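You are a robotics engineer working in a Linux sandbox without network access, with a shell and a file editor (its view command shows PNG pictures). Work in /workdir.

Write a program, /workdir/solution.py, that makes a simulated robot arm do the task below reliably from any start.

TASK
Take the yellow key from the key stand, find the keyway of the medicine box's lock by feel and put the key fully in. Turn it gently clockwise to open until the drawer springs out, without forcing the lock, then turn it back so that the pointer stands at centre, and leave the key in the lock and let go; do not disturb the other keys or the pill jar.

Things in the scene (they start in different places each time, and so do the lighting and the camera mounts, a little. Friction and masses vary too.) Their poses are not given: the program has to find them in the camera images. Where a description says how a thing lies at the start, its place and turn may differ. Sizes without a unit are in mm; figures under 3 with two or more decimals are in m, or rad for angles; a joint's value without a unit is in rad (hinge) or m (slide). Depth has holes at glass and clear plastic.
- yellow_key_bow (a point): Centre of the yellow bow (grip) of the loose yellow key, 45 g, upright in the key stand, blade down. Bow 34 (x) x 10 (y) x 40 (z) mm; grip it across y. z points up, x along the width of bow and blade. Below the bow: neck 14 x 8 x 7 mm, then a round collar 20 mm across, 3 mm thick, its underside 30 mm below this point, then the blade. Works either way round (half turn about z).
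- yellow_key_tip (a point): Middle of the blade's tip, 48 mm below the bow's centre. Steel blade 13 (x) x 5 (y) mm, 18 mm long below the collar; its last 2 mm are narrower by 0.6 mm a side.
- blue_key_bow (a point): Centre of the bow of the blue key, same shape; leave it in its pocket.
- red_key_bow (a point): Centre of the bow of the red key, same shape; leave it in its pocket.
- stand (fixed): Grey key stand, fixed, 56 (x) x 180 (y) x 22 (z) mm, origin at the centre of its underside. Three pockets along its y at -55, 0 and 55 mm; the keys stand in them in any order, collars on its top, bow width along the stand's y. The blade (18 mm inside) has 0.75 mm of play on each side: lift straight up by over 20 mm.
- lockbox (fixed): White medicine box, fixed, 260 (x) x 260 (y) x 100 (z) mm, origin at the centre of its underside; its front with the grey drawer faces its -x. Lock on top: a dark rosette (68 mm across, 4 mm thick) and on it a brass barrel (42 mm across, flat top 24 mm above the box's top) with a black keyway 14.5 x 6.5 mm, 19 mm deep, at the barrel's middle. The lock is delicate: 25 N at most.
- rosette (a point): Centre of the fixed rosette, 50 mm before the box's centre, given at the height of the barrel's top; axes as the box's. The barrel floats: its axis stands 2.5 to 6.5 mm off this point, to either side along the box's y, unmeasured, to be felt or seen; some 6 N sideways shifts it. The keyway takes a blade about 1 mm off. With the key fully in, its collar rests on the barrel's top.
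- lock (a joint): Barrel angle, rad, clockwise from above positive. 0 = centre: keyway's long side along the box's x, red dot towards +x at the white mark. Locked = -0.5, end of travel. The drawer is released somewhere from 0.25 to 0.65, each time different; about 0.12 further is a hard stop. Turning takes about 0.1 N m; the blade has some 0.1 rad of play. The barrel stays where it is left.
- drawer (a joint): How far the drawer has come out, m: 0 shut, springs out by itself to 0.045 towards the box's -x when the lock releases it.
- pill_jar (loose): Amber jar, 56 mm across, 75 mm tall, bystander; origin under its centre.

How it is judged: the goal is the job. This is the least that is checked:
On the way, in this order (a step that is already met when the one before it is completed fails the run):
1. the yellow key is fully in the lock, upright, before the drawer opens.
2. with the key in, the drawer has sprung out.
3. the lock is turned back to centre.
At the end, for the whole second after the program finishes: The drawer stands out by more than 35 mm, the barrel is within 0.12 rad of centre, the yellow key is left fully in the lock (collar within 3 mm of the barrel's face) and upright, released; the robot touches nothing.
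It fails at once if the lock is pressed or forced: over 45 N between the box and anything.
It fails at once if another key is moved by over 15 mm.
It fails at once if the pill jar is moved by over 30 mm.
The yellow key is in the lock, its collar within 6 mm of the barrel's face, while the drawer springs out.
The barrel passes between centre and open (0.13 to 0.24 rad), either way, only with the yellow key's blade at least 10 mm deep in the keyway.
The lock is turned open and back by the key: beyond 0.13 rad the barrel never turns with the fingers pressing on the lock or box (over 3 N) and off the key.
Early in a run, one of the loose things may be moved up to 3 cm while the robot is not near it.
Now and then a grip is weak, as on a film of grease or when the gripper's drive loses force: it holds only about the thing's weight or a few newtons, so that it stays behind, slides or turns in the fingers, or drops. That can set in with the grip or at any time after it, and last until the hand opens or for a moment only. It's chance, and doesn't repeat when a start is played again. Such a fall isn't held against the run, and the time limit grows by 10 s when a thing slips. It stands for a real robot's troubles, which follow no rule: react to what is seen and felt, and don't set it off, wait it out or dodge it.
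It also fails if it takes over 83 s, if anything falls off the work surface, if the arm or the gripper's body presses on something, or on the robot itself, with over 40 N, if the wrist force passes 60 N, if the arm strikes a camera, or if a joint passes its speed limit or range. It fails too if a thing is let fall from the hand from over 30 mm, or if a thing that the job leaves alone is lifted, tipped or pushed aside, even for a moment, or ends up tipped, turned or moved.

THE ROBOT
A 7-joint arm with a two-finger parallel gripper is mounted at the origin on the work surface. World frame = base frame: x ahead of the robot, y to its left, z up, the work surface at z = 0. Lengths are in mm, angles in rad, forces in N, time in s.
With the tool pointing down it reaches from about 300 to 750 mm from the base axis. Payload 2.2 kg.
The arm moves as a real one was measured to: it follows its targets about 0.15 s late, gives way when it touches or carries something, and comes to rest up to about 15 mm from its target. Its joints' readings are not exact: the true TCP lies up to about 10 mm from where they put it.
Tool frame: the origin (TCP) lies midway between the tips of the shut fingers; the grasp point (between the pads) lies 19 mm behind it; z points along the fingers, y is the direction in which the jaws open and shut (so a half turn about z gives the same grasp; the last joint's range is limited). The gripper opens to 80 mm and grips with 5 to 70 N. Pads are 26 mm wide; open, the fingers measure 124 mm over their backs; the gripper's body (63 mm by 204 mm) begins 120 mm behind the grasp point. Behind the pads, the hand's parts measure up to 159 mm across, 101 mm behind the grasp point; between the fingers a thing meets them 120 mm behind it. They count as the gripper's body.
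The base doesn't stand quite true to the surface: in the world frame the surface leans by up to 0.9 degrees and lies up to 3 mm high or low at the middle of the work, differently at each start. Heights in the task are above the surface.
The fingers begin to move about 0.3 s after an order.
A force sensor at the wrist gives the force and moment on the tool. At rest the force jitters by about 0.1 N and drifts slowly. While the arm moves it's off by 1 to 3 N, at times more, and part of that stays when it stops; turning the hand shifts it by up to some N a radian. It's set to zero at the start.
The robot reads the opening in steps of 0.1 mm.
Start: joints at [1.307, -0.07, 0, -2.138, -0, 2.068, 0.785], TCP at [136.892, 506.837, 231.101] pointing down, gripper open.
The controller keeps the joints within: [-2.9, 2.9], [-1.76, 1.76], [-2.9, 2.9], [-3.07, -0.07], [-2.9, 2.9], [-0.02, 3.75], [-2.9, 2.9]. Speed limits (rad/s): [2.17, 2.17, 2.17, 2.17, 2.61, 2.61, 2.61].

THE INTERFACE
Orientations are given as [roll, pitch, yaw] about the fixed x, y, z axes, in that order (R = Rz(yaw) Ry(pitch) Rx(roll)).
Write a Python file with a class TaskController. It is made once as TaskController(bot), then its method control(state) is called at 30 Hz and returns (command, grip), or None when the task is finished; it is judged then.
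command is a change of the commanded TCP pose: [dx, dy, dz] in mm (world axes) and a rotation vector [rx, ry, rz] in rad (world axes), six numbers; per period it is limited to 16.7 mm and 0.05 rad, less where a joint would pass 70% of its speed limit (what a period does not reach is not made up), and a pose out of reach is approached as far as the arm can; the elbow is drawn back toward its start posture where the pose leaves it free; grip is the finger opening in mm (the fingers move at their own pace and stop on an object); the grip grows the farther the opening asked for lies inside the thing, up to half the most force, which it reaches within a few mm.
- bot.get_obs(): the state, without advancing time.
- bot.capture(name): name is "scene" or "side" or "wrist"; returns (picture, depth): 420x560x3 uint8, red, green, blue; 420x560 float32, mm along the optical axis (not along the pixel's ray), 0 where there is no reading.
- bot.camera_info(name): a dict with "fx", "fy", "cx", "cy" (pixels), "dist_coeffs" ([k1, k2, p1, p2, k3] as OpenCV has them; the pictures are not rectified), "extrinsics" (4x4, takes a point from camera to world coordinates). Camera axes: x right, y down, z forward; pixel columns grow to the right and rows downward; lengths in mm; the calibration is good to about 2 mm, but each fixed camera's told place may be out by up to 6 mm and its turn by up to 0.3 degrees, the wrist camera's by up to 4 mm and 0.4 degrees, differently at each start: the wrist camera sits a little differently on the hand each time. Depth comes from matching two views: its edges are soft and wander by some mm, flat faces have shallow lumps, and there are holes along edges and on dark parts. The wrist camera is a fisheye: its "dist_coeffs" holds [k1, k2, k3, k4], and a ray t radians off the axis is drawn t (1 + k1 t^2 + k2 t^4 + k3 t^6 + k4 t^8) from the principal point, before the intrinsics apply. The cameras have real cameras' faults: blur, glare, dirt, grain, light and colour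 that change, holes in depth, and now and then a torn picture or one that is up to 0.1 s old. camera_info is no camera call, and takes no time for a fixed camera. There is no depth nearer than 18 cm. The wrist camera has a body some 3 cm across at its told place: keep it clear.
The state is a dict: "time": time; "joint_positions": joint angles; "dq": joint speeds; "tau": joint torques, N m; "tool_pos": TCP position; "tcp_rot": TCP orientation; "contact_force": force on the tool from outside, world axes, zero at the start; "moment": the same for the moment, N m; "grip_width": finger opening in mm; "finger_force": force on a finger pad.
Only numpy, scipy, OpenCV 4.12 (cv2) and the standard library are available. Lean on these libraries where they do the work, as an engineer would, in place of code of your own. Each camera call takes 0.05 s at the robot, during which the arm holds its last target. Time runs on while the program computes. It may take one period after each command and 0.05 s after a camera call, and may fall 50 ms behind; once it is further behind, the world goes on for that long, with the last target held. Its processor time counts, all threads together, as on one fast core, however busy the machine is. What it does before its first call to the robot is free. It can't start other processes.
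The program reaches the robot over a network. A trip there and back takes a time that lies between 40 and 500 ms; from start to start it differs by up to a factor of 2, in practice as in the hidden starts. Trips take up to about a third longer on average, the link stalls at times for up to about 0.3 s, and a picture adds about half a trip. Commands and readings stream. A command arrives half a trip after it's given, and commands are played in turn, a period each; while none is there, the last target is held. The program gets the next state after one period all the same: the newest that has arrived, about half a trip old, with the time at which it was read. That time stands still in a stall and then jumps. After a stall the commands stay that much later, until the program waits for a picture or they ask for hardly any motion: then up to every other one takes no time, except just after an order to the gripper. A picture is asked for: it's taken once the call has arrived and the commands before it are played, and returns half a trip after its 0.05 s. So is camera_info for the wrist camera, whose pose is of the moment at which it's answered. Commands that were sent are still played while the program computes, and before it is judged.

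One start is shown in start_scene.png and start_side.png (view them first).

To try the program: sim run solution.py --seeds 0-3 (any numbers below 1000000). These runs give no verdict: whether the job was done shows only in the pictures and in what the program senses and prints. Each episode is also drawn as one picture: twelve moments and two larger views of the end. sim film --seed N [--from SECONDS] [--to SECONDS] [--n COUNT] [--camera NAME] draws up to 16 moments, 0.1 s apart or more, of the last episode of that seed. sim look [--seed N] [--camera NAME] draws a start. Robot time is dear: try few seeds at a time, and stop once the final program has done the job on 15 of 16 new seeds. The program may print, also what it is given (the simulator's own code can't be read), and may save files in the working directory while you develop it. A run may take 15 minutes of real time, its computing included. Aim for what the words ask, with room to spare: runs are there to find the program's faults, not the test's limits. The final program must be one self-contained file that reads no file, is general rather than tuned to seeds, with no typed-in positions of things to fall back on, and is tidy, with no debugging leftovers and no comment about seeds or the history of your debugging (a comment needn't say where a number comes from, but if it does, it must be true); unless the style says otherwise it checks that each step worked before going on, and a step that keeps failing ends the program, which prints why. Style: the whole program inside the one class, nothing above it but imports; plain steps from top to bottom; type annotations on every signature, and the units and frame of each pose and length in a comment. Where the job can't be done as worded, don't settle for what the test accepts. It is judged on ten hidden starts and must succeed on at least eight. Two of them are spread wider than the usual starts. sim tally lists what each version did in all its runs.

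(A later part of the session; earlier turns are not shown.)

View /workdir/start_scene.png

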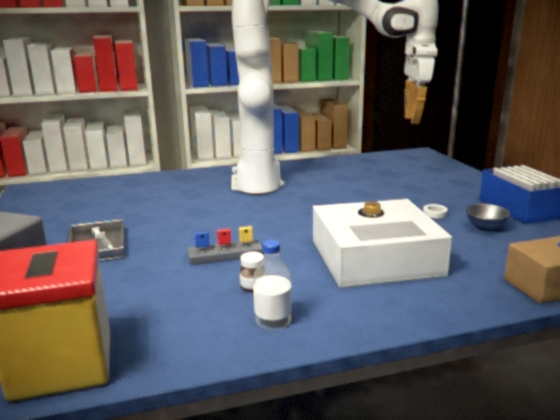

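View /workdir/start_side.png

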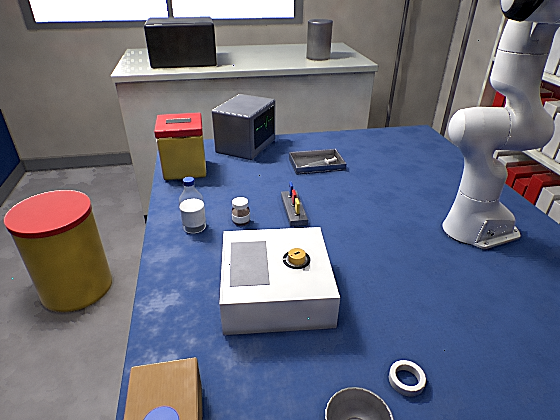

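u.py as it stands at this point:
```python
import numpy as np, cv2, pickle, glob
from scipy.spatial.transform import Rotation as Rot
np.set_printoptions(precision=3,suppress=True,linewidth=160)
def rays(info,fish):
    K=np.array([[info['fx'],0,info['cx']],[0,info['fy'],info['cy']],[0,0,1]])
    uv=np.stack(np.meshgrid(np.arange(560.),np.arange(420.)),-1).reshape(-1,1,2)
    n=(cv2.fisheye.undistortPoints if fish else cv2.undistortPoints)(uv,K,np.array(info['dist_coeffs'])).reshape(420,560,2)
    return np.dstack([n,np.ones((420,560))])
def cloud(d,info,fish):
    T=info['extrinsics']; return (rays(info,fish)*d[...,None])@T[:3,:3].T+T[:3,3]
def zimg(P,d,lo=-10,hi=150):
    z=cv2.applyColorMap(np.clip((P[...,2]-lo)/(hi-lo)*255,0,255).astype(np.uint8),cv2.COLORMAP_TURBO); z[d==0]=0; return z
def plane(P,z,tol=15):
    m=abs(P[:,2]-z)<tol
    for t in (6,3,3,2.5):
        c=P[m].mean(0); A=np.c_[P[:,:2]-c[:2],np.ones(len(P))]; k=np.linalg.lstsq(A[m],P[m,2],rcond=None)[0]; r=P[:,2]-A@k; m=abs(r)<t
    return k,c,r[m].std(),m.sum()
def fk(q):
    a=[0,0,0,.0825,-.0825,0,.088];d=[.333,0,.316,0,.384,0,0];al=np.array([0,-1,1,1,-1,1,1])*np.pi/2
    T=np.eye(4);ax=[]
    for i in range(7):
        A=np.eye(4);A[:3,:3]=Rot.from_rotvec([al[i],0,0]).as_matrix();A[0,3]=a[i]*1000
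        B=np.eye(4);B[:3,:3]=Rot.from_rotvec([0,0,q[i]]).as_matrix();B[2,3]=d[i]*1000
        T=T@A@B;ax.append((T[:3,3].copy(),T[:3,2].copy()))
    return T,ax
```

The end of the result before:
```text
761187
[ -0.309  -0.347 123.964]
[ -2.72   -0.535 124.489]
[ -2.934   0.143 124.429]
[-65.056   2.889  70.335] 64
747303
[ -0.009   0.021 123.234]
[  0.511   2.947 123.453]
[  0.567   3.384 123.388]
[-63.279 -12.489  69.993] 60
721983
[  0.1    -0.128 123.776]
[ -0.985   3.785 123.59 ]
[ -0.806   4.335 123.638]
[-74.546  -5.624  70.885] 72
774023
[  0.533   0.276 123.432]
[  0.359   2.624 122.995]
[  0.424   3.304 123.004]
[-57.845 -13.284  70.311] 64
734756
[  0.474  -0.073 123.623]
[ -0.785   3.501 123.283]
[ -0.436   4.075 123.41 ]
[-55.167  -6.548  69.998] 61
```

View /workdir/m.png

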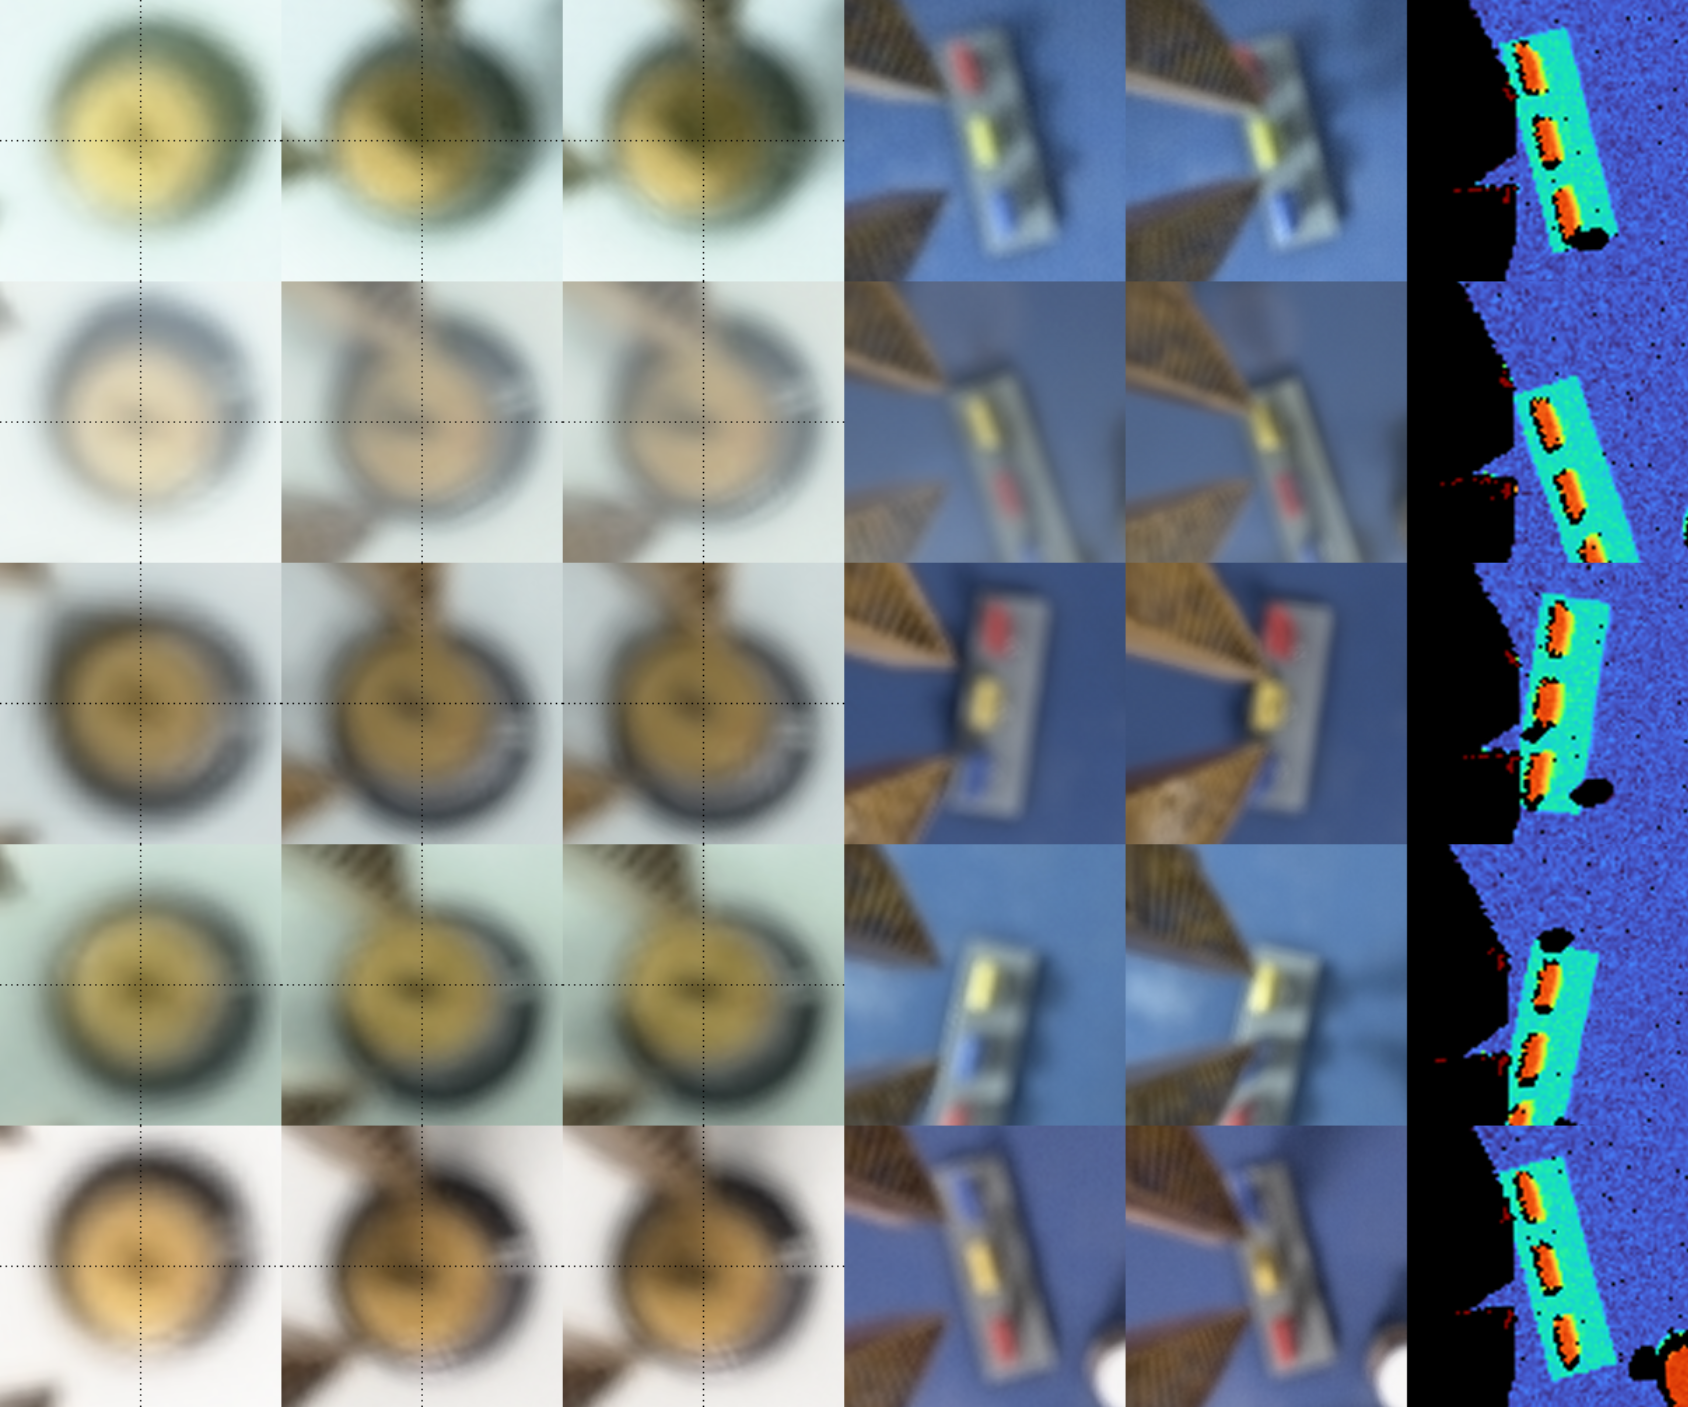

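```bash
cd /workdir; cat > solution.py <<'E'
from collections import deque
from typing import Any, Generator, NamedTuple

import cv2
import numpy as np
from scipy import ndimage
from scipy.spatial.transform import Rotation


class TaskController:
    Steps = Generator[tuple[np.ndarray, float], None, Any]

    class View(NamedTuple):
        name: str
        rgb: np.ndarray
        points: np.ndarray
        camera: np.ndarray

    DT = 1 / 30
    LAG = 9
    BOX_TOP, BARREL_TOP, STAND_TOP, BOW_TOP = 100.0, 124.0, 22.0, 72.0
    BLADE = 18.0
    LOCKED = 0.5

    def __init__(self, bot: Any) -> None:
        self.bot = bot
        self.state = bot.get_obs()
        self.fresh = True
        self.info = {name: bot.camera_info(name) for name in ("scene", "side", "wrist")}
        self.rays = {name: self.pixel_rays(name) for name in self.info}
        self.mount = np.linalg.inv(self.tool_matrix()) @ self.info["wrist"]["extrinsics"]
        self.level = Rotation.identity()
        self.floor = 0.0
        self.point = np.zeros(3)
        self.goal, self.yaw = self.position(), float(self.state["tcp_rot"][2])
        self.aim = self.rotation()
        self.sent = (self.goal.copy(), self.aim)
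        self.trail = deque(maxlen=self.LAG)
        self.trim = np.zeros(6)
        self.grip = 80.0
        self.steps = self.run()

    def control(self, state: dict) -> tuple[np.ndarray, float] | None:
        self.fresh = state["time"] > self.state["time"]
        self.state = state
        try:
            return next(self.steps, None)
        except RuntimeError as reason:
            print(f"Stopped: {reason}")
            return None

    def run(self) -> Steps:
        box, key = self.survey()
        self.grip = 32.0
        yield from self.fly(self.under_camera(np.r_[box, 0], 240, 0.3), 0.3)
        yield from self.rest()
        view = self.look()
        self.level_to(view, self.BOX_TOP)
        barrel, box_yaw = self.find_box(view)
        box_level = (self.level, self.floor)
        self.note("box", barrel, box_yaw)
        # key
        yield from self.fly(self.under_camera(np.r_[key, 0], 190, 1.0), 1.0)
        yield from self.rest()
        view = self.look()
        self.level_to(view, 0.0)
        bow, yaw = self.find_key(view, key)
        self.note("key", bow, yaw)
        yaw = yaw % np.pi
        yield from self.fly(self.under_camera(bow, 95, yaw), yaw)
        yield from self.rest()
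        for _ in range(2):
            view = self.look()
            bow, y2 = self.find_key(view, bow[:2])
            self.note("key", bow, y2)
        yield from self.fly(bow + [0, 0, 20], yaw)
        yield from self.hold(0.6, 1)
        yield from self.creep(bow[2] - 39, 35)
        yield from self.hold(0.8, 1)
        self.note("pregrasp", self.position() - self.goal, self.error())
        self.look()
        self.grip = 0.0
        yield from self.hold(1.0)
        self.note("grasped", self.position() - self.goal, self.error(), self.state["grip_width"], self.state["finger_force"])
        self.look()
        tip = bow - [0, 0, 68]
        point = self.rotation().inv().apply(tip - self.position())
        self.note("tip in hand", point)
        yield from self.creep(self.goal[2] + 35, 40)
        yield from self.fly(np.r_[self.goal[:2], 185], yaw)
        yield from self.rest()
        self.look()
        yaw = box_yaw + self.LOCKED
        self.set_level(*box_level)
        yield from self.fly(self.under_camera(barrel, 185, yaw), yaw)
        yield from self.fly(self.under_camera(barrel, 165, yaw), yaw)
        yield from self.rest()
        for _ in range(2):
            view = self.look()
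            barrel = self.find_keyway(view, barrel, yaw)
            self.note("keyway", barrel)
        self.set_point(point * [1, 0, 1])
        yield from self.fly(barrel + [0, 0, 18], yaw)
        yield from self.hold(0.8, 1)
        self.look()
        zero = self.force()
        for k, off in enumerate([(0, 0), (0, 2), (0, -2), (2, 0), (-2, 0), (0, 4), (0, -4)]):
            self.goal[:2] = barrel[:2] + self.aim.apply([*off, 0])[:2]
            yield from self.hold(0.4, 1)
            while self.force()[2] - zero[2] < 5 and self.goal[2] > barrel[2] - 50:
                self.goal[2] -= 12 * self.DT
                yield from self.tick(np.array([1, 1, 0, 1, 1, 1]) * (self.force()[2] - zero[2] < 1.5))
            yield from self.hold(0.3)
            self.note("contact", off, self.aim.inv().apply(self.position() - barrel), self.error(), self.force() - zero)
            if self.position()[2] < barrel[2] - 12:
                break
            yield from self.creep(barrel[2] + 8, 40)
        else:
            raise RuntimeError("no keyway")
        self.goal[2] += 4
        yield from self.hold(0.3)
        self.look(); self.look("side"); self.look("scene")
        m0 = self.state["moment"][2]
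        while self.yaw > box_yaw - 1.0 and self.state["moment"][2] - m0 < 0.22:
            for _ in range(6):
                self.face(self.yaw - (0.08 if self.yaw > box_yaw - 0.2 else 0.04) / 6)
                yield from self.tick()
            if self.yaw < box_yaw - 0.2:
                yield from self.hold(0.1)
                self.look("side")
                self.look()
            self.note("turn", box_yaw - self.yaw, self.error()[5], self.state["moment"][2] - m0, self.force() - zero)
        self.look("scene")
        while self.yaw < box_yaw + 0.14:
            self.face(self.yaw + 0.4 * self.DT)
            yield from self.tick()
        yield from self.hold(0.5)
        self.note("back", box_yaw - self.yaw, self.error()[5], self.state["moment"][2] - m0, self.force() - zero)
        self.look()
        yield from self.fly(self.goal, box_yaw)
        self.grip = 32.0
        yield from self.hold(1.0)
        yield from self.creep(self.goal[2] + 70, 50)
        self.set_point(np.zeros(3))
        yield from self.fly(self.under_camera(barrel, 195, self.yaw), self.yaw)
        yield from self.rest()
        self.look()

    def note(self, *what: Any) -> None:
        pass

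    # ---------------------------------------------------------------- arm
    def tool_matrix(self) -> np.ndarray:
        pose = np.eye(4)
        pose[:3, :3] = Rotation.from_euler("xyz", self.state["tcp_rot"]).as_matrix()
        pose[:3, 3] = self.state["tool_pos"]
        return pose

    def rotation(self) -> Rotation:
        return self.level.inv() * Rotation.from_euler("xyz", self.state["tcp_rot"])

    def position(self) -> np.ndarray:
        tcp = self.level.inv().apply(self.state["tool_pos"]) - [0, 0, self.floor]
        return tcp + self.rotation().apply(self.point)

    def force(self) -> np.ndarray:
        return self.level.inv().apply(self.state["contact_force"])

    def error(self) -> np.ndarray:
        goal, aim = self.trail[0]
        return np.r_[goal - self.position(), (aim * self.rotation().inv()).as_rotvec()]

    def face(self, yaw: float) -> None:
        self.yaw, self.aim = yaw, Rotation.from_euler("xyz", [np.pi, 0, yaw])

    def set_point(self, point: np.ndarray) -> None:
        self.goal = self.goal + self.aim.apply(point - self.point)
        self.point = point
        self.trail.clear()

    def set_level(self, level: Rotation, floor: float) -> None:
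        change = level.inv() * self.level
        self.goal = change.apply(self.goal + [0, 0, self.floor]) - [0, 0, floor]
        self.aim = change * self.aim
        self.level, self.floor = level, floor
        self.trail.clear()

    def tick(self, correct: Any = 0.0) -> Steps:
        self.trail.append((self.goal.copy(), self.aim))
        if self.fresh:
            limit = np.array([12, 12, 12, 0.05, 0.05, 0.05])
            self.trim = np.clip(self.trim + 2.5 * self.DT * correct * self.error(), -limit, limit)
        turn = self.level * Rotation.from_rotvec(self.trim[3:]) * self.aim
        tcp = self.level.apply(self.goal + self.trim[:3] + [0, 0, self.floor]) - turn.apply(self.point)
        command = np.r_[tcp - self.sent[0], (turn * self.sent[1].inv()).as_rotvec()]
        self.sent = (tcp, turn)
        yield command, self.grip

    def hold(self, seconds: float, correct: Any = 0.0) -> Steps:
        for _ in range(round(seconds / self.DT)):
            yield from self.tick(correct)

    def rest(self) -> Steps:
        yield from self.hold(0.3)
        recent = deque(maxlen=5)
        for _ in range(60):
            if self.fresh:
                recent.append(self.position())
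            if len(recent) == 5 and np.ptp(recent, axis=0).max() < 0.25:
                return
            yield from self.tick()

    def fly(self, goal: np.ndarray, yaw: float, speed: float = 280.0) -> Steps:
        start, start_yaw, trim = self.goal.copy(), self.yaw, self.trim.copy()
        self.face(start_yaw)
        seconds = 0.35 + max(np.linalg.norm(goal - start) / speed, abs(yaw - start_yaw) / 0.9)
        for u in np.linspace(0, 1, round(seconds / self.DT) + 1)[1:]:
            share = u * u * (3 - 2 * u)
            self.goal = start + share * (goal - start)
            self.face(start_yaw + share * (yaw - start_yaw))
            self.trim = (1 - share) * trim
            yield from self.tick()

    def creep(self, height: float, speed: float) -> Steps:
        while abs(height - self.goal[2]) > 1e-6:
            self.goal[2] += np.clip(height - self.goal[2], -speed * self.DT, speed * self.DT)
            yield from self.tick(np.array([1, 1, 0, 1, 1, 1]))

    def under_camera(self, target: np.ndarray, height: float, yaw: float) -> np.ndarray:
        offset = Rotation.from_euler("xyz", [np.pi, 0, yaw]).apply(self.mount[:3, 3])
        return np.r_[target[:2] - offset[:2], height]

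    # ---------------------------------------------------------------- cameras
    def intrinsics(self, name: str) -> tuple[np.ndarray, np.ndarray]:
        info = self.info[name]
        matrix = np.array([[info["fx"], 0, info["cx"]], [0, info["fy"], info["cy"]], [0, 0, 1]])
        return matrix, np.asarray(info["dist_coeffs"], float)

    def pixel_rays(self, name: str) -> np.ndarray:
        pixels = np.dstack(np.meshgrid(np.arange(560.0), np.arange(420.0))).reshape(-1, 1, 2)
        undistort = cv2.fisheye.undistortPoints if name == "wrist" else cv2.undistortPoints
        flat = undistort(pixels, *self.intrinsics(name)).reshape(420, 560, 2)
        return np.dstack([flat, np.ones((420, 560))])

    def look(self, name: str = "wrist") -> View:
        rgb, depth = self.bot.capture(name)
        self.state = self.bot.get_obs()
        camera = self.tool_matrix() @ self.mount if name == "wrist" else self.info[name]["extrinsics"]
        seen = np.where(depth > 0, depth, np.nan)[..., None] * self.rays[name]
        return self.View(name, rgb, seen @ camera[:3, :3].T + camera[:3, 3], camera)

    def levelled(self, points: np.ndarray) -> np.ndarray:
        return points @ self.level.as_matrix() - [0, 0, self.floor]

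    def fit_level(self, points: np.ndarray, height: float) -> tuple[Rotation, float]:
        design = np.c_[points[:, :2], np.ones(len(points))]
        near = np.abs(points[:, 2] - height) < 30
        miss = points[:, 2] - np.median(points[near, 2])
        for band in (12, 8, 5, 4):
            near = np.abs(miss) < band
            plane = np.linalg.lstsq(design[near], points[near, 2], rcond=None)[0]
            miss = points[:, 2] - design @ plane
        level = Rotation.align_vectors([[-plane[0], -plane[1], 1]], [[0, 0, 1]])[0]
        return level, float(level.inv().apply([0, 0, plane[2]])[2] - height)

    def level_to(self, view: View, height: float) -> None:
        points = view.points.reshape(-1, 3)
        points = points[np.linalg.norm(points[:, :2] - view.camera[:2, 3], axis=1) < 220]
        self.set_level(*self.fit_level(points, height))

    def top_view(self, view: View, centre: np.ndarray, yaw: float, half: float, step: float) -> np.ndarray:
        axis = np.arange(-half, half + step / 2, step)
        x, y = np.meshgrid(axis, axis)
        grid = Rotation.from_euler("z", yaw).apply(np.c_[x.ravel(), y.ravel(), np.zeros(x.size)])
        world = self.level.apply(grid + centre + [0, 0, self.floor])
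        pixels = self.project(view, world).reshape(*x.shape, 2)
        return cv2.remap(view.rgb.astype(np.float32), pixels, None, cv2.INTER_CUBIC).clip(0, 255)

    def project(self, view: View, world: np.ndarray) -> np.ndarray:
        local = (world - view.camera[:3, 3]) @ view.camera[:3, :3]
        flat = (local[:, :2] / local[:, 2:]).reshape(-1, 1, 2)
        return cv2.fisheye.distortPoints(flat, *self.intrinsics(view.name)).astype(np.float32)

    def clusters(self, points: np.ndarray, cell: float) -> list[np.ndarray]:
        if len(points) == 0:
            return []
        index = tuple(((points[:, :2] - points[:, :2].min(axis=0)) / cell).astype(int).T)
        grid = np.zeros([i.max() + 1 for i in index], bool)
        grid[index] = True
        labels, count = ndimage.label(grid, np.ones((3, 3)))
        return sorted((points[labels[index] == k + 1] for k in range(count)), key=len, reverse=True)

    def is_yellow(self, rgb: np.ndarray) -> np.ndarray:
        return cv2.inRange(cv2.cvtColor(rgb, cv2.COLOR_RGB2HSV), (17, 60, 50), (42, 255, 255)) > 0

    def survey(self) -> tuple[np.ndarray, np.ndarray]:
        tops, yellows = [], []
        for name in ("scene", "side"):
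            view = self.look(name)
            reach = np.linalg.norm(view.points[..., :2], axis=2)
            near = (reach > 250) & (reach < 850)
            level, floor = self.fit_level(view.points[near][::5], 0.0)
            points = view.points[near]
            points[:, 2] = level.inv().apply(points)[:, 2] - floor
            tops.append(points[np.abs(points[:, 2] - self.BOX_TOP) < 8])
            yellows.append(points[self.is_yellow(view.rgb)[near] & (points[:, 2] > 28)])
        box = self.clusters(np.vstack(tops), 6)[0]
        box = np.array(cv2.minAreaRect(box[:, :2].astype(np.float32))[0])
        keys = [c for c in self.clusters(np.vstack(yellows), 10)
                if np.percentile(c[:, 2], 95) < 85 and np.ptp(c[:, :2], axis=0).max() < 110]
        self.note("survey", box, [(len(c), np.median(c, 0)) for c in keys])
        return box, np.median(keys[0][:, :2], axis=0)

    def edge_direction(self, picture: np.ndarray, weight: np.ndarray) -> float:
        grey = picture.mean(axis=2)
        slope = ndimage.gaussian_filter(grey, 1.5, order=(0, 1)) + 1j * ndimage.gaussian_filter(grey, 1.5, order=(1, 0))
        return float(np.angle(np.sum(weight * slope ** 4 / (np.abs(slope) ** 2 + 1e-6))) / 4)

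    def find_box(self, view: View) -> tuple[np.ndarray, float]:
        points = self.levelled(view.points).reshape(-1, 3)
        top = self.clusters(points[np.abs(points[:, 2] - self.BOX_TOP) < 4], 6)[0]
        centre, size, angle = cv2.minAreaRect(top[:, :2].astype(np.float32))
        near = np.linalg.norm(points[:, :2] - centre, axis=1) < 90
        barrel = self.clusters(points[near & (np.abs(points[:, 2] - self.BARREL_TOP) < 6)], 4)[0]
        barrel = np.r_[barrel[:, :2].mean(axis=0), self.BARREL_TOP]
        back = np.arctan2(centre[1] - barrel[1], centre[0] - barrel[0])
        yaw = back + (np.radians(angle) - back + np.pi / 4) % (np.pi / 2) - np.pi / 4
        picture = self.top_view(view, np.r_[centre, self.BOX_TOP], yaw, 150, 2)
        fine = self.edge_direction(picture, 1.0)
        self.note("boxfit", centre, size, back, yaw, fine)
        return barrel, yaw

    def find_key(self, view: View, guess: np.ndarray) -> tuple[np.ndarray, float]:
        points = self.levelled(view.points)
        near = np.linalg.norm(points[..., :2] - guess, axis=2)
        bow = self.clusters(points[(near < 60) & self.is_yellow(view.rgb) & (np.abs(points[..., 2] - 68) < 12)], 6)[0]
        bow = np.r_[np.median(bow[:, :2], axis=0), self.BOW_TOP]
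        stand = self.clusters(points[(near < 170) & (np.abs(points[..., 2] - self.STAND_TOP) < 4)], 5)
        stand = min((c for c in stand if len(c) > 200), key=lambda c: np.linalg.norm(c[:, :2] - bow[:2], axis=1).min())
        centre, size, angle = cv2.minAreaRect(stand[:, :2].astype(np.float32))
        yaw = np.radians(angle + (90 if size[0] < size[1] else 0))
        for _ in range(3):
            picture = self.top_view(view, bow, yaw, 26, 0.5)
            yellow = np.minimum(picture[..., 0], picture[..., 1]) - picture[..., 2]
            yellow[:28] = yellow[-28:] = 0
            weight = np.clip(yellow / yellow.max() - 0.35, 0, 0.3)
            row, column = ndimage.center_of_mass(weight)
            bow = bow + Rotation.from_euler("z", yaw).apply([column * 0.5 - 26, row * 0.5 - 26, 0])
        self.note("stand", centre, size)
        return bow, yaw

    def find_keyway(self, view: View, guess: np.ndarray, yaw: float) -> np.ndarray:
        points = self.levelled(view.points)
        near = np.linalg.norm(points[..., :2] - guess[:2], axis=2) < 32
        top = points[near & (points[..., 2] > self.BARREL_TOP - 10)]
        centre = np.r_[cv2.minEnclosingCircle(top[:, :2].astype(np.float32))[0], np.median(top[:, 2])]
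        picture = self.top_view(view, centre, yaw, 30, 0.25)
        grey = np.log(picture[..., :2].sum(axis=2) + 10)
        dark = ndimage.gaussian_filter(grey, (16, 22)) - ndimage.gaussian_filter(grey, (6, 12))
        row, column = np.unravel_index(dark[100:141, 100:141].argmax(), (41, 41))
        self.note("depth centre", centre, (column - 20) / 4, (row - 20) / 4)
        return centre + Rotation.from_euler("z", yaw).apply([(column - 20) / 4, (row - 20) / 4, 0])
E
cat > wrap.py <<'E'

import pickle as _pk
np.set_printoptions(precision=3,suppress=True,linewidth=200)
_Base=TaskController
class TaskController(_Base):
    def __init__(s,bot):
        s.L=dict(views=[],log=[],notes=[]); super().__init__(bot); s.id=int(abs(s.info['side']['extrinsics'][0,3]*1000)); print('id',s.id)
        s.L['info']=s.info; s.L['mount']=s.mount
    def note(s,*w):
        s.L['notes'].append((s.state['time'],w)); print('%.1f'%s.state['time'],*[round(float(x),3) if isinstance(x,float) else x for x in w])
    def look(s,name='wrist'):
        v=super().look(name); s.L['views'].append(dict(name=name,rgb=v.rgb,points=v.points,camera=v.camera,state=s.state,level=s.level,floor=s.floor,yaw=s.yaw)); return v
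    def control(s,state):
        try: r=super().control(state)
        except Exception:
            import traceback; print(traceback.format_exc()); r=None
        s.L['log'].append(dict(s=state,goal=s.goal.copy(),yaw=s.yaw,pos=s.position(),rot=(s.aim*s.rotation().inv()).as_rotvec(),trim=s.trim.copy(),grip=s.grip))
        if r is None:
            for v in s.L['views']: v['points']=v['points'].astype(np.float32)
            _pk.dump(s.L,open('d/r_%d.pkl'%s.id,'wb'))
        return r
E
cat > go.sh <<'E'
cat solution.py ${2:-wrap.py} > dev.py; sim run dev.py --seeds $1
E
time sh go.sh 1-2
```

```text
seed 1: stopped at 64.14 s: the program stopped with an error, or used up its computing time (64.14 s, 0.35 s of it while the program computed)
  peaks (forces smoothed over 0.04 s; joint_speed as a share of its limit): {'wrist_N': 11.25, 'joint_speed': 0.45}
  printed:
    Traceback (most recent call last):
      File "/workdir/dev.py", line 382, in control
        _pk.dump(s.L,open('d/r_%d.pkl'%s.id,'wb'))
        ~~~~~~~~^^^^^^^^^^^^^^^^^^^^^^^^^^^^^^^^^^
    OSError: [Errno 27] File too large
    id 761187
    0.5 survey [546.495 275.26 ] [(195, array([ 481.256, -225.663,   51.291])), (1, array([ 456.833, -286.587,   38.793]))]
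    3.4 boxfit (558.5115966796875, 275.73516845703125) (261.3824462890625, 262.54962158203125) 0.139 0.259 -0.014
    3.4 box [508.814 268.785 124.   ] 0.259
    6.7 stand (479.0914001464844, -232.0313720703125) (181.80491638183594, 56.92177200317383)
    6.7 key [ 479.186 -232.031   72.   ] 1.32
    9.1 stand (479.3004455566406, -231.28109741210938) (183.1558837890625, 56.92422866821289)
    9.1 key [ 479.072 -231.245   72.   ] 1.323
    9.2 stand (478.62762451171875, -230.39691162109375) (183.18582153320312, 56.352901458740234)
    9.2 key [ 478.832 -231.594   72.   ] 1.32
    12.9 pregrasp [ 0.916 -0.811 -0.042] [-0.916  0.811  0.042  0.002 -0.002  0.002]
    14.1 grasped [ 2.225 -0.749 -0.535] [-2.225  0.749  0.535  0.001  0.003  0.003] 8.19 34.992
    14.3 tip in hand [ 0.145 -2.421 28.455]
    19.8 depth centre [505.788 265.949 124.791] 1.25 1.0
    19.8 keyway [506.006 267.535 124.791]
    19.9 depth centre [505.794 266.228 124.734] 1.0 0.75
    19.9 keyway [506.003 267.46  124.734]
    24.6 contact (0, 0) [-1.136 -0.511  2.614] [ 1.176  0.411 -7.786 -0.002  0.003 -0.001] [-0.506 -0.449  4.142]
    27.8 contact (0, 2) [-4.946  0.435  2.933] [  4.665   2.269 -13.467   0.007  -0.015  -0.   ] [-1.517 -0.909  8.317]
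    31.4 contact (0, -2) [-6.722 -4.093  2.699] [  6.317   3.109 -16.501   0.006  -0.014  -0.005] [-0.528 -0.717  8.279]
    34.7 contact (2, 0) [-2.586 -1.61   2.735] [  4.434   1.989 -11.665   0.007  -0.015   0.003] [-0.92  -0.701  7.175]
    37.8 contact (-2, 0) [-3.027 -0.38   2.746] [  1.006   0.431 -12.054  -0.002   0.003   0.002] [-1.192 -0.726  7.208]
    42.2 contact (0, 4) [-1.665  3.234 20.562] [ 1.735  0.591 -8.638  0.003 -0.006 -0.001] [-4.687 -2.027  6.744]
    43.2 turn -0.42 -0.001 0.001 [-4.515 -2.025  5.669]
    43.4 turn -0.34 -0.028 0.043 [-5.213 -2.181  6.244]
    43.6 turn -0.26 -0.039 0.051 [-6.727 -2.28   6.942]
    43.8 turn -0.18 -0.043 0.131 [-7.123 -2.433  7.2  ]
    44.0 turn -0.1 -0.048 0.213 [-7.611 -2.164  6.944]
    44.2 turn -0.02 -0.048 0.183 [-7.584 -2.353  6.982]
    44.4 turn 0.06 -0.048 0.158 [-7.841 -1.93   6.717]
    44.6 turn 0.14 -0.049 0.158 [-7.308 -1.677  6.588]
    45.2 turn 0.213 0.01 0.167 [-6.192 -0.452  5.298]
    45.8 turn 0.253 -0.013 0.118 [-5.75  -0.198  4.804]
    46.4 turn 0.293 -0.014 0.168 [-5.602  0.555  4.638]
    47.0 turn 0.333 -0.013 0.123 [-5.394  0.741  4.361]
    47.6 turn 0.373 -0.013 0.136 [-5.249  0.748  4.018]
    48.3 turn 0.413 -0.013 0.139 [-5.029  0.846  3.439]
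    48.9 turn 0.453 -0.012 0.123 [-5.     1.245  2.916]
    49.5 turn 0.493 -0.013 0.141 [-4.861  1.468  2.229]
    50.1 turn 0.533 -0.012 0.108 [-4.742  1.626  1.993]
    50.7 turn 0.573 -0.013 0.138 [-4.762  1.678  1.513]
    51.3 turn 0.613 -0.013 0.141 [-4.626  2.089  1.501]
    51.9 turn 0.653 -0.012 0.115 [-4.672  2.233  1.394]
    52.5 turn 0.693 -0.013 0.131 [-4.632  2.167  1.489]
    53.1 turn 0.733 -0.011 0.091 [-4.651  2.491  1.495]
    53.8 turn 0.773 -0.007 -0.02 [-4.87   2.11   1.962]
    54.4 turn 0.813 -0.008 0.032 [-4.484  2.805  1.417]
    55.0 turn 0.853 -0.01 0.091 [-4.464  2.865  1.407]
    55.6 turn 0.893 -0.014 0.196 [-4.483  2.822  1.349]
    56.2 turn 0.933 -0.018 0.294 [-4.109  2.69   1.509]
    59.6 back -0.147 0.011 -0.025 [-7.366 -4.615  7.508]
seed 2: stopped at 56.43 s: the program stopped with an error, or used up its computing time (56.43 s, 0.3 s of it while the program computed)
  peaks (forces smoothed over 0.04 s; joint_speed as a share of its limit): {'wrist_N': 13.4, 'joint_speed': 0.56}
  printed:
    Traceback (most recent call last):
      File "/workdir/dev.py", line 382, in control
        _pk.dump(s.L,open('d/r_%d.pkl'%s.id,'wb'))
        ~~~~~~~~^^^^^^^^^^^^^^^^^^^^^^^^^^^^^^^^^^
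    OSError: [Errno 27] File too large
    id 747303
    0.4 survey [529.827  15.56 ] [(251, array([ 528.671, -341.36 ,   51.184])), (33, array([ 679.961, -266.955,   33.734])), (1, array([ 436.337, -322.442,   33.2  ])), (1, array([ 476.288, -322.962,   47.461]))]
    3.9 boxfit (542.4966430664062, -0.6126556396484375) (260.7642822265625, 259.6741943359375) -0.356 -0.258 0.008
    3.9 box [495.548  16.831 124.   ] -0.258
    7.1 stand (546.8169555664062, -309.07501220703125) (180.01597595214844, 56.05216979980469)
    7.1 key [ 529.417 -360.05    72.   ] 1.239
    8.5 stand (547.35546875, -306.29949951171875) (179.5482635498047, 56.23160934448242)
    8.5 key [ 529.72 -358.52   72.  ] 1.245
    8.6 stand (547.8018188476562, -305.86962890625) (180.27210998535156, 55.43113327026367)
    8.6 key [ 529.937 -358.757   72.   ] 1.233
    12.3 pregrasp [ 1.666 -0.938 -2.208] [-1.666  0.938  2.208 -0.001 -0.001  0.001]
    13.6 grasped [ 0.386 -1.268 -2.413] [-0.386  1.268  2.413 -0.    -0.004 -0.003] 8.19 34.985
    13.7 tip in hand [ 1.107 -0.655 26.568]
    19.6 depth centre [493.426  17.027 124.783] -0.25 0.25
    19.6 keyway [493.123  17.21  124.783]
    19.8 depth centre [492.891  16.403 124.593] 0.5 0.75
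    19.8 keyway [493.196  17.251 124.593]
    24.7 contact (0, 0) [0.878 0.142 1.913] [ -0.887  -0.073 -12.087  -0.      0.004   0.   ] [-1.296 -0.107  7.308]
    28.0 contact (0, 2) [-2.919  1.722  1.724] [  2.9     0.43  -15.076   0.001  -0.011   0.002] [-1.792 -0.321  8.565]
    31.5 contact (0, -2) [-3.826 -2.653  2.069] [  3.871   0.284 -15.131   0.001  -0.006   0.002] [-1.68  -0.288  8.357]
    35.9 contact (2, 0) [-0.194 -1.438 19.337] [ 2.475 -0.87  -9.463 -0.001 -0.002  0.003] [-4.142  1.234  5.008]
    36.8 turn -0.42 0.004 0.012 [-4.275  1.664  4.966]
    37.0 turn -0.34 -0.018 0.053 [-5.166  3.053  5.676]
    37.2 turn -0.26 -0.026 0.063 [-5.668  3.263  5.413]
    37.4 turn -0.18 -0.029 0.171 [-7.262  4.483  6.878]
    37.6 turn -0.1 -0.033 0.187 [-6.506  3.511  7.254]
    37.6 turn -0.02 -0.107 0.176 [-6.681  3.541  7.228]
    38.0 turn 0.06 -0.094 0.191 [-6.49   4.739  7.353]
    38.2 turn 0.14 -0.11 0.206 [-5.904  4.879  6.193]
    39.0 turn 0.213 0.015 0.14 [-3.913  5.218  4.167]
    39.5 turn 0.253 -0.009 0.168 [-3.885  5.312  3.382]
    40.1 turn 0.293 -0.01 0.169 [-3.696  5.608  2.673]
    40.7 turn 0.333 -0.009 0.135 [-3.33   5.912  2.192]
    41.2 turn 0.373 -0.011 0.201 [-2.973  5.853  1.616]
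    41.8 turn 0.413 -0.009 0.135 [-3.022  6.015  0.846]
    42.4 turn 0.453 -0.009 0.166 [-2.798  5.942  1.171]
    43.0 turn 0.493 -0.011 0.18 [-2.876  5.878  1.005]
    43.5 turn 0.533 -0.009 0.134 [-2.506  6.35   1.157]
    44.3 turn 0.573 -0.009 0.201 [-2.478  6.25   0.816]
    44.8 turn 0.613 -0.009 0.131 [-2.441  6.412  1.093]
    45.4 turn 0.653 -0.009 0.166 [-2.519  6.406  1.057]
    46.0 turn 0.693 -0.01 0.139 [-2.221  6.403  0.944]
    46.6 turn 0.733 -0.007 0.07 [-2.308  6.32   0.972]
    47.1 turn 0.773 -0.004 0.022 [-2.186  5.981  0.852]
    47.7 turn 0.813 -0.005 0.057 [-2.047  6.58   1.076]
    48.3 turn 0.853 -0.008 0.146 [-1.987  6.491  1.046]
    48.8 turn 0.893 -0.012 0.249 [-1.854  6.605  0.908]
    52.1 back -0.147 0.01 -0.055 [-9.822  2.027  8.785]
seed 1 drawn, picture: /workdir/pics/film_8_1.png
seed 2 drawn, picture: /workdir/pics/film_8_2.png
2 run

real	2m0.013s
user	0m0.040s
sys	0m0.017s
```

View /workdir/pics/film_8_1.png

```bash
cd /workdir; ls -la d; df -h . | tail -1
```

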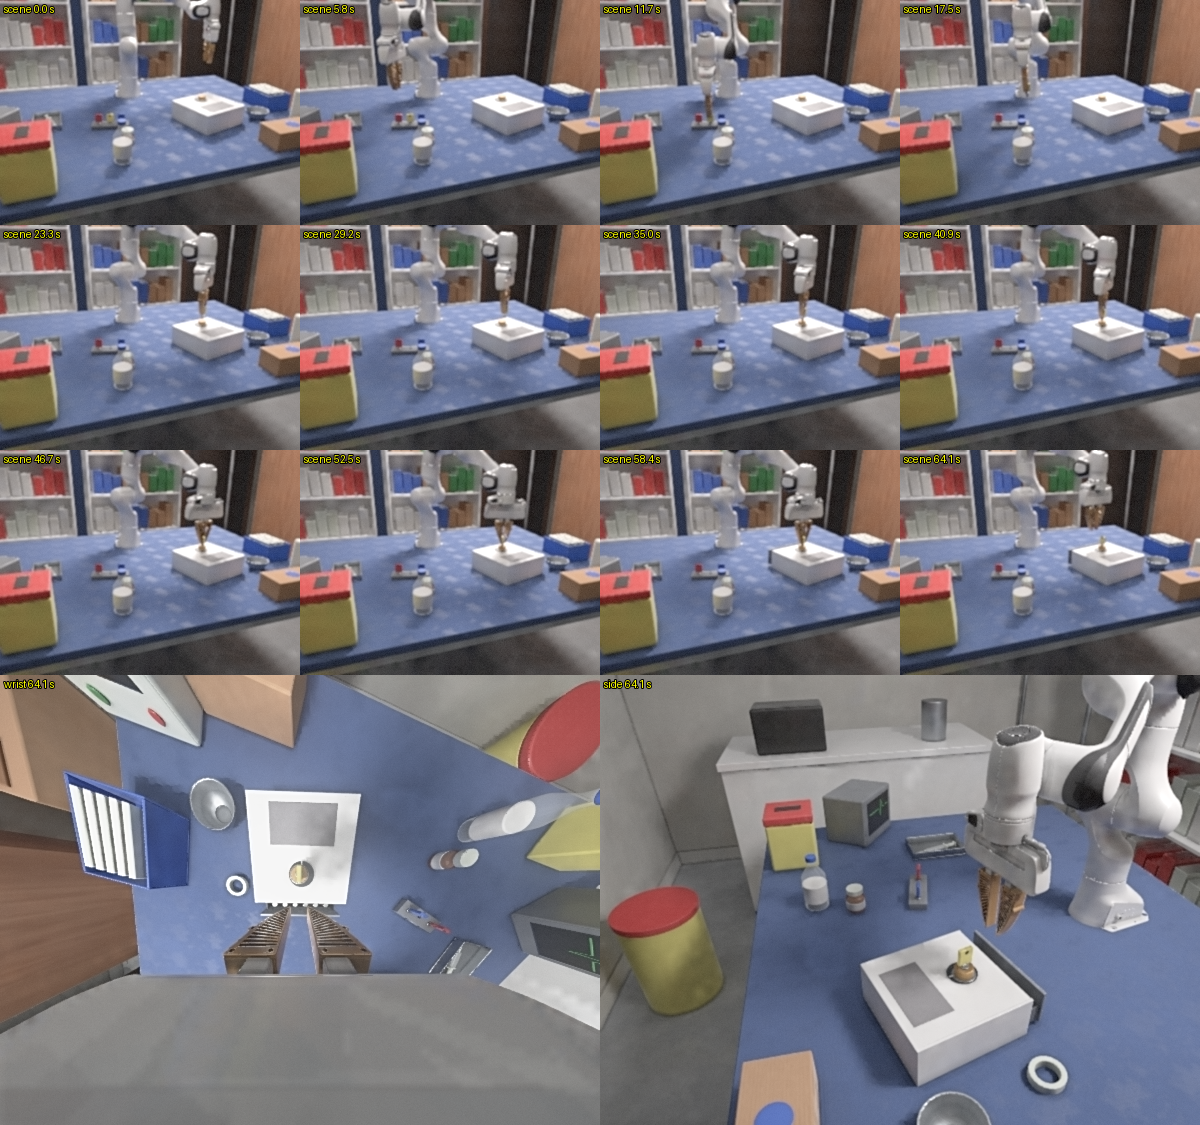

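```text
total 193648
drwxr-xr-x 2 agent agent     4096 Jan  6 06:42 .
drwxr-xr-x 4 agent agent     4096 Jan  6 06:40 ..
-rw-r--r-- 1 agent agent  4941201 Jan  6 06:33 e0_2172205.pkl
-rw-r--r-- 1 agent agent 11821079 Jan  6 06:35 e1_721983.pkl
-rw-r--r-- 1 agent agent 11821079 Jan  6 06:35 e1_734756.pkl
-rw-r--r-- 1 agent agent 11821079 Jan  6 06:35 e1_747303.pkl
-rw-r--r-- 1 agent agent 11821079 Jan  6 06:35 e1_761187.pkl
-rw-r--r-- 1 agent agent 11821079 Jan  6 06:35 e1_774023.pkl
-rw-r--r-- 1 agent agent 67108864 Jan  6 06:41 r_747303.pkl
-rw-r--r-- 1 agent agent 67108864 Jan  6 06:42 r_761187.pkl
/dev/vda        252G  2.0G   80G   3% /
```

```bash
cd /workdir; rm d/r_*; python3 - <<'E'
s=open('wrap.py').read()
s=s.replace("points=v.points,camera","depth=np.nan_to_num((v.points-v.camera[:3,3])@v.camera[:3,2]*10).clip(0,65000).astype(np.uint16),camera")
s=s.replace("""            for v in s.L['views']: v['points']=v['points'].astype(np.float32)
            _pk.dump(s.L,open('d/r_%d.pkl'%s.id,'wb'))""","""            V=s.L.pop('views'); s.L['n']=len(V)
            for i in range(0,len(V),40): _pk.dump(V[i:i+40],open('d/v_%d_%d.pkl'%(s.id,i),'wb'))
            _pk.dump(s.L,open('d/r_%d.pkl'%s.id,'wb'))""")
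open('wrap.py','w').write(s)
s=open('solution.py').read()
s=s.replace(" * (self.force()[2] - zero[2] < 1.5))",")").replace("point * [1, 0, 1]","point")
s=s.replace("""            yield from self.hold(0.3)
            self.note("contact\"""","""            yield from self.hold(1.0, np.array([1, 1, 0, 1, 1, 1]) * (self.position()[2] > barrel[2] - 8))
            self.note("contact\"""")
open('solution.py','w').write(s)
E
cat > ld.py <<'E'
from u import *
import importlib, solution
T=solution.TaskController
def load(i):
    L=pickle.load(open('d/r_%s.pkl'%i,'rb')); V=[]
    for k in range(0,L['n'],40): V+=pickle.load(open('d/v_%s_%d.pkl'%(i,k),'rb'))
    c=T.__new__(T); c.info=L['info']; c.mount=L['mount']; c.rays={n:c.pixel_rays(n) for n in c.info}; c.note=lambda *a:None
    def view(k):
        v=V[k]; c.level,c.floor,c.state,c.yaw=v['level'],v['floor'],v['state'],v['yaw']
        d=np.where(v['depth']>0,v['depth']/10,np.nan); C=v['camera']
        return T.View(v['name'],v['rgb'],(d[...,None]*c.rays[v['name']])@C[:3,:3].T+C[:3,3],C)
    return L,V,c,view
E
time sh go.sh 3-5 | grep -v stand
```

```text
seed 3: ran (49.89 s, 0.27 s of it while the program computed)
  peaks (forces smoothed over 0.04 s; joint_speed as a share of its limit): {'wrist_N': 12.02, 'joint_speed': 0.62}
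  printed:
    id 721983
    0.4 survey [485.307 179.388] [(236, array([ 442.033, -218.829,   49.95 ])), (20, array([632.512, 473.339,  47.373])), (13, array([ 648.739, -181.544,   68.946])), (3, array([ 346.927, -218.652,   29.987])), (3, array([579.145, 504.805,  46.995])), (3, array([676.971, 495.357,  48.378])), (2, array([333.953, 270.881,  52.573])), (1, array([ 430.438, -260.336,   47.631])), (1, array([576.006, 518.699,  49.426]))]
    3.4 boxfit (505.3588562011719, 177.84628295898438) (258.8936462402344, 260.9838562011719) 0.092 0.044 -0.011
    3.4 box [455.579 173.232 124.   ] 0.044
    6.3 key [ 444.218 -229.621   72.   ] 1.715
    8.6 key [ 444.689 -228.249   72.   ] 1.716
    8.7 key [ 444.532 -228.651   72.   ] 1.717
    12.5 pregrasp [ 1.07  -0.055 -1.079] [-1.07   0.055  1.079 -0.    -0.001  0.012]
    13.7 grasped [ 1.167  0.026 -1.226] [-1.167 -0.026  1.226 -0.003  0.001  0.006] 8.316 34.999
    13.9 tip in hand [ 0.058 -1.199 27.764]
    19.5 depth centre [452.64  171.417 124.206] -0.25 0.75
    19.5 keyway [452.038 171.93  124.206]
    19.6 depth centre [452.68  172.159 124.029] -0.25 0.5
    19.6 keyway [452.208 172.458 124.029]
    25.1 contact (0, 0) [0.965 0.053 1.851] [ -0.853  -0.455 -10.949  -0.001   0.002  -0.   ] [-1.066  0.035  6.97 ]
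    28.9 contact (0, 2) [1.586 2.544 1.614] [ -1.639  -0.355 -11.986   0.001  -0.001  -0.001] [-1.102 -0.888  7.374]
    32.5 contact (0, -2) [-1.301 -2.28  10.064] [ 1.258  0.434 -2.736  0.003 -0.007 -0.   ] [-2.213 -0.953 -0.105]
    36.6 contact (2, 0) [ 0.466 -0.07   3.742] [  1.349   0.734 -13.058   0.002  -0.002   0.002] [-5.864 -2.342 10.748]
    40.5 contact (-2, 0) [-1.432 -0.006  3.581] [ -0.483  -0.299 -11.619  -0.001   0.001  -0.001] [-1.701 -0.492  5.632]
    44.4 contact (0, 4) [2.123 4.105 1.796] [ -1.871  -1.009 -12.604  -0.002   0.001  -0.001] [-1.185 -0.698  9.889]
    48.0 contact (0, -4) [ 1.007 -4.143  1.601] [ -0.788  -0.643 -10.399  -0.002   0.002   0.004] [-1.346 -0.55   6.993]
    Stopped: no keyway
seed 4: ran (47.27 s, 0.35 s of it while the program computed)
  peaks (forces smoothed over 0.04 s; joint_speed as a share of its limit): {'wrist_N': 10.63, 'joint_speed': 0.66}
  printed:
    id 774023
    0.5 survey [625.364 189.656] [(181, array([ 444.371, -230.665,   50.446])), (19, array([ 598.814, -118.127,   64.651])), (10, array([ 819.281, -211.905,   67.462])), (3, array([ 439.275, -275.255,   32.301])), (3, array([629.448,  22.299,  73.615])), (1, array([-448.161, -412.331,   32.707])), (1, array([-261.921, -268.894,   84.589])), (1, array([ 415.756, -173.618,   32.584])), (1, array([ 435.122, -176.426,   29.645])), (1, array([439.063,  31.948,  30.815]))]
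    3.7 boxfit (641.3461303710938, 189.66604614257812) (259.8847961425781, 259.7491149902344) -0.166 -0.258 0.031
    3.7 box [592.215 197.892 124.   ] -0.258
    6.9 key [ 448.267 -238.415   72.   ] 1.779
    9.1 key [ 447.597 -236.736   72.   ] 1.773
    9.2 key [ 447.599 -236.861   72.   ] 1.775
    12.9 pregrasp [ 0.636 -1.096  0.002] [-0.636  1.096 -0.002  0.003 -0.002  0.002]
    14.1 grasped [ 0.907 -0.772 -0.382] [-0.907  0.772  0.382  0.001 -0.001  0.003] 8.19 34.998
    14.3 tip in hand [ 0.96  -0.664 28.593]
    19.8 depth centre [590.569 197.794 123.843] 0.25 1.5
    19.8 keyway [590.453 199.311 123.843]
    19.9 depth centre [589.865 198.984 123.93 ] 0.75 0.5
    19.9 keyway [590.474 199.649 123.93 ]
    26.7 contact (0, 0) [-1.222 -0.141 19.162] [ 1.22   0.155 -8.438  0.001 -0.005  0.   ] [-5.362 -1.567  8.762]
    27.7 turn -0.42 0.001 0.016 [-5.079 -1.677  6.261]
    27.9 turn -0.34 -0.028 0.04 [-4.988 -1.501  6.915]
    28.1 turn -0.26 -0.036 0.047 [-5.284 -1.054  6.298]
    28.3 turn -0.18 -0.038 0.136 [-5.004 -1.833  6.652]
    28.5 turn -0.1 -0.045 0.196 [-5.042 -1.169  6.634]
    28.7 turn -0.02 -0.042 0.173 [-4.69  -1.547  6.57 ]
    28.9 turn 0.06 -0.042 0.143 [-4.236 -0.917  6.09 ]
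    29.1 turn 0.14 -0.04 0.138 [-4.02  -0.642  5.614]
    29.7 turn 0.213 0.013 0.159 [-3.433 -0.76   3.874]
    30.3 turn 0.253 -0.011 0.13 [-3.442 -0.449  3.897]
    30.9 turn 0.293 -0.012 0.157 [-3.243 -0.454  3.603]
    31.5 turn 0.333 -0.011 0.137 [-3.198 -0.613  3.489]
    32.1 turn 0.373 -0.011 0.138 [-3.118 -0.642  3.449]
    32.7 turn 0.413 -0.012 0.151 [-2.895 -0.434  2.898]
    33.3 turn 0.453 -0.01 0.131 [-3.002 -0.547  2.888]
    33.8 turn 0.493 -0.011 0.141 [-2.576 -0.296  2.69 ]
    34.6 turn 0.533 -0.01 0.115 [-2.59  -0.28   2.645]
    35.2 turn 0.573 -0.006 0.022 [-2.461  0.011  2.373]
    35.8 turn 0.613 -0.007 0.049 [-2.516  0.041  2.207]
    36.4 turn 0.653 -0.007 0.051 [-2.324 -0.104  2.007]
    37.0 turn 0.693 -0.007 0.074 [-2.135  0.094  1.785]
    37.8 turn 0.733 -0.01 0.177 [-2.397 -0.171  1.994]
    38.4 turn 0.773 -0.015 0.282 [-2.614 -0.443  2.609]
    41.4 back -0.147 0.015 -0.026 [-6.62  -4.053  7.425]
seed 5: ran (60.65 s, 0.28 s of it while the program computed)
  peaks (forces smoothed over 0.04 s; joint_speed as a share of its limit): {'wrist_N': 16.66, 'joint_speed': 0.56}
  printed:
    id 734756
    0.6 survey [581.279  61.188] [(160, array([ 528.709, -291.472,   52.376])), (14, array([599.163, 505.608,  37.375])), (12, array([614.975, 533.123,  39.143])), (5, array([722.756, 117.478,  62.554])), (3, array([650.027, 541.968,  34.391])), (3, array([688.625, 491.303,  42.007])), (3, array([705.156, -13.098,  61.932])), (2, array([279.711, 184.806,  33.667])), (2, array([377.315, 142.71 ,  68.255])), (1, array([406.64 , 116.442,  80.797])), (1, array([ 665.878, -217.861,   63.861])), (1, array([665.483, 523.989,  34.065]))]
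    4.1 boxfit (597.5797729492188, 56.97544860839844) (260.6846008300781, 260.3917541503906) -0.243 -0.138 0.015
    4.1 box [548.62   69.128 124.   ] -0.138
    7.5 key [ 532.556 -294.092   72.   ] 1.314
    9.2 key [ 531.868 -290.891   72.   ] 1.309
    9.3 key [ 531.99  -290.786   72.   ] 1.308
    13.0 pregrasp [ 2.147 -1.521 -1.901] [-2.147  1.521  1.901 -0.001 -0.002 -0.003]
    14.2 grasped [-0.004 -0.841 -2.749] [ 0.004  0.841  2.749 -0.004 -0.003 -0.003] 8.19 34.985
    14.4 tip in hand [ 0.745 -0.095 26.253]
    19.5 depth centre [546.433  70.209 124.82 ] 0.0 0.25
    19.5 keyway [546.344  70.443 124.82 ]
    19.6 depth centre [546.959  69.753 124.505] -0.25 0.5
    19.6 keyway [546.548  70.132 124.505]
    25.0 contact (0, 0) [ 0.481  0.421 -1.324] [ -0.599   0.223 -12.124   0.003   0.003   0.002] [-1.734  1.45   6.761]
    28.5 contact (0, 2) [ 0.064  1.968 -1.881] [ -0.048  -0.053 -13.481  -0.     -0.      0.   ] [-1.833  0.007  7.476]
    32.1 contact (0, -2) [-1.366 -2.725  0.341] [  1.534  -0.194 -12.459  -0.001  -0.002   0.001] [-1.738 -0.368  7.571]
    37.1 contact (2, 0) [-0.379 -0.994 15.826] [  2.577  -0.087 -12.974  -0.001  -0.002   0.004] [-6.394 -0.173  8.284]
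    38.1 turn -0.42 0.004 0.001 [-6.579  0.152  8.526]
    38.3 turn -0.34 -0.017 0.043 [-6.035  0.257  8.081]
    38.5 turn -0.26 -0.025 0.05 [-7.87  -0.042  8.968]
    38.7 turn -0.18 -0.031 0.15 [-7.389 -0.078  8.268]
    38.9 turn -0.1 -0.034 0.145 [-7.77  -0.08   8.354]
    39.1 turn -0.02 -0.034 0.173 [-7.817 -0.486  9.129]
    39.3 turn 0.06 -0.038 0.208 [-7.832 -0.513  8.515]
    39.5 turn 0.14 -0.034 0.193 [-7.553 -0.143  8.685]
    40.1 turn 0.213 0.018 0.137 [-8.252 -0.839  9.039]
    40.7 turn 0.253 -0.008 0.183 [-8.454 -0.747  9.116]
    41.2 turn 0.293 -0.006 0.127 [-8.665 -0.998  9.339]
    41.8 turn 0.333 -0.007 0.17 [-8.885 -1.003  9.625]
    42.4 turn 0.373 -0.007 0.167 [-9.168 -1.435  9.441]
    43.0 turn 0.413 -0.006 0.149 [-9.583 -1.159  9.565]
    43.6 turn 0.453 -0.007 0.19 [-9.442 -1.275  9.608]
    44.1 turn 0.493 -0.006 0.131 [-9.817 -1.783  9.891]
    44.7 turn 0.533 -0.006 0.176 [-9.838 -1.632 10.247]
    45.3 turn 0.573 -0.007 0.166 [-10.173  -1.613  10.297]
    45.8 turn 0.613 -0.005 0.14 [-10.128  -1.93   10.891]
    46.4 turn 0.653 -0.007 0.182 [-10.288  -1.38   10.769]
    47.0 turn 0.693 -0.005 0.137 [-10.642  -1.654  11.026]
    47.6 turn 0.733 -0.005 0.158 [-11.024  -1.896  11.675]
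    48.2 turn 0.773 -0.006 0.162 [-11.215  -2.025  11.716]
    48.8 turn 0.813 -0.003 0.068 [-11.32   -1.647  11.759]
    49.4 turn 0.853 -0.002 0.059 [-10.879  -1.737  11.434]
    50.0 turn 0.893 -0.003 0.098 [-11.73   -2.326  12.299]
    50.5 turn 0.933 -0.005 0.163 [-11.824  -2.303  12.227]
    51.1 turn 0.973 -0.009 0.238 [-11.734  -1.617  11.786]
    54.5 back -0.147 0.016 -0.063 [-6.142 -0.492  8.074]
seed 3 drawn, picture: /workdir/pics/film_11_3.png
seed 4 drawn, picture: /workdir/pics/film_11_4.png
seed 5 drawn, picture: /workdir/pics/film_11_5.png
3 run

real	2m3.004s
user	0m0.038s
sys	0m0.011s
```

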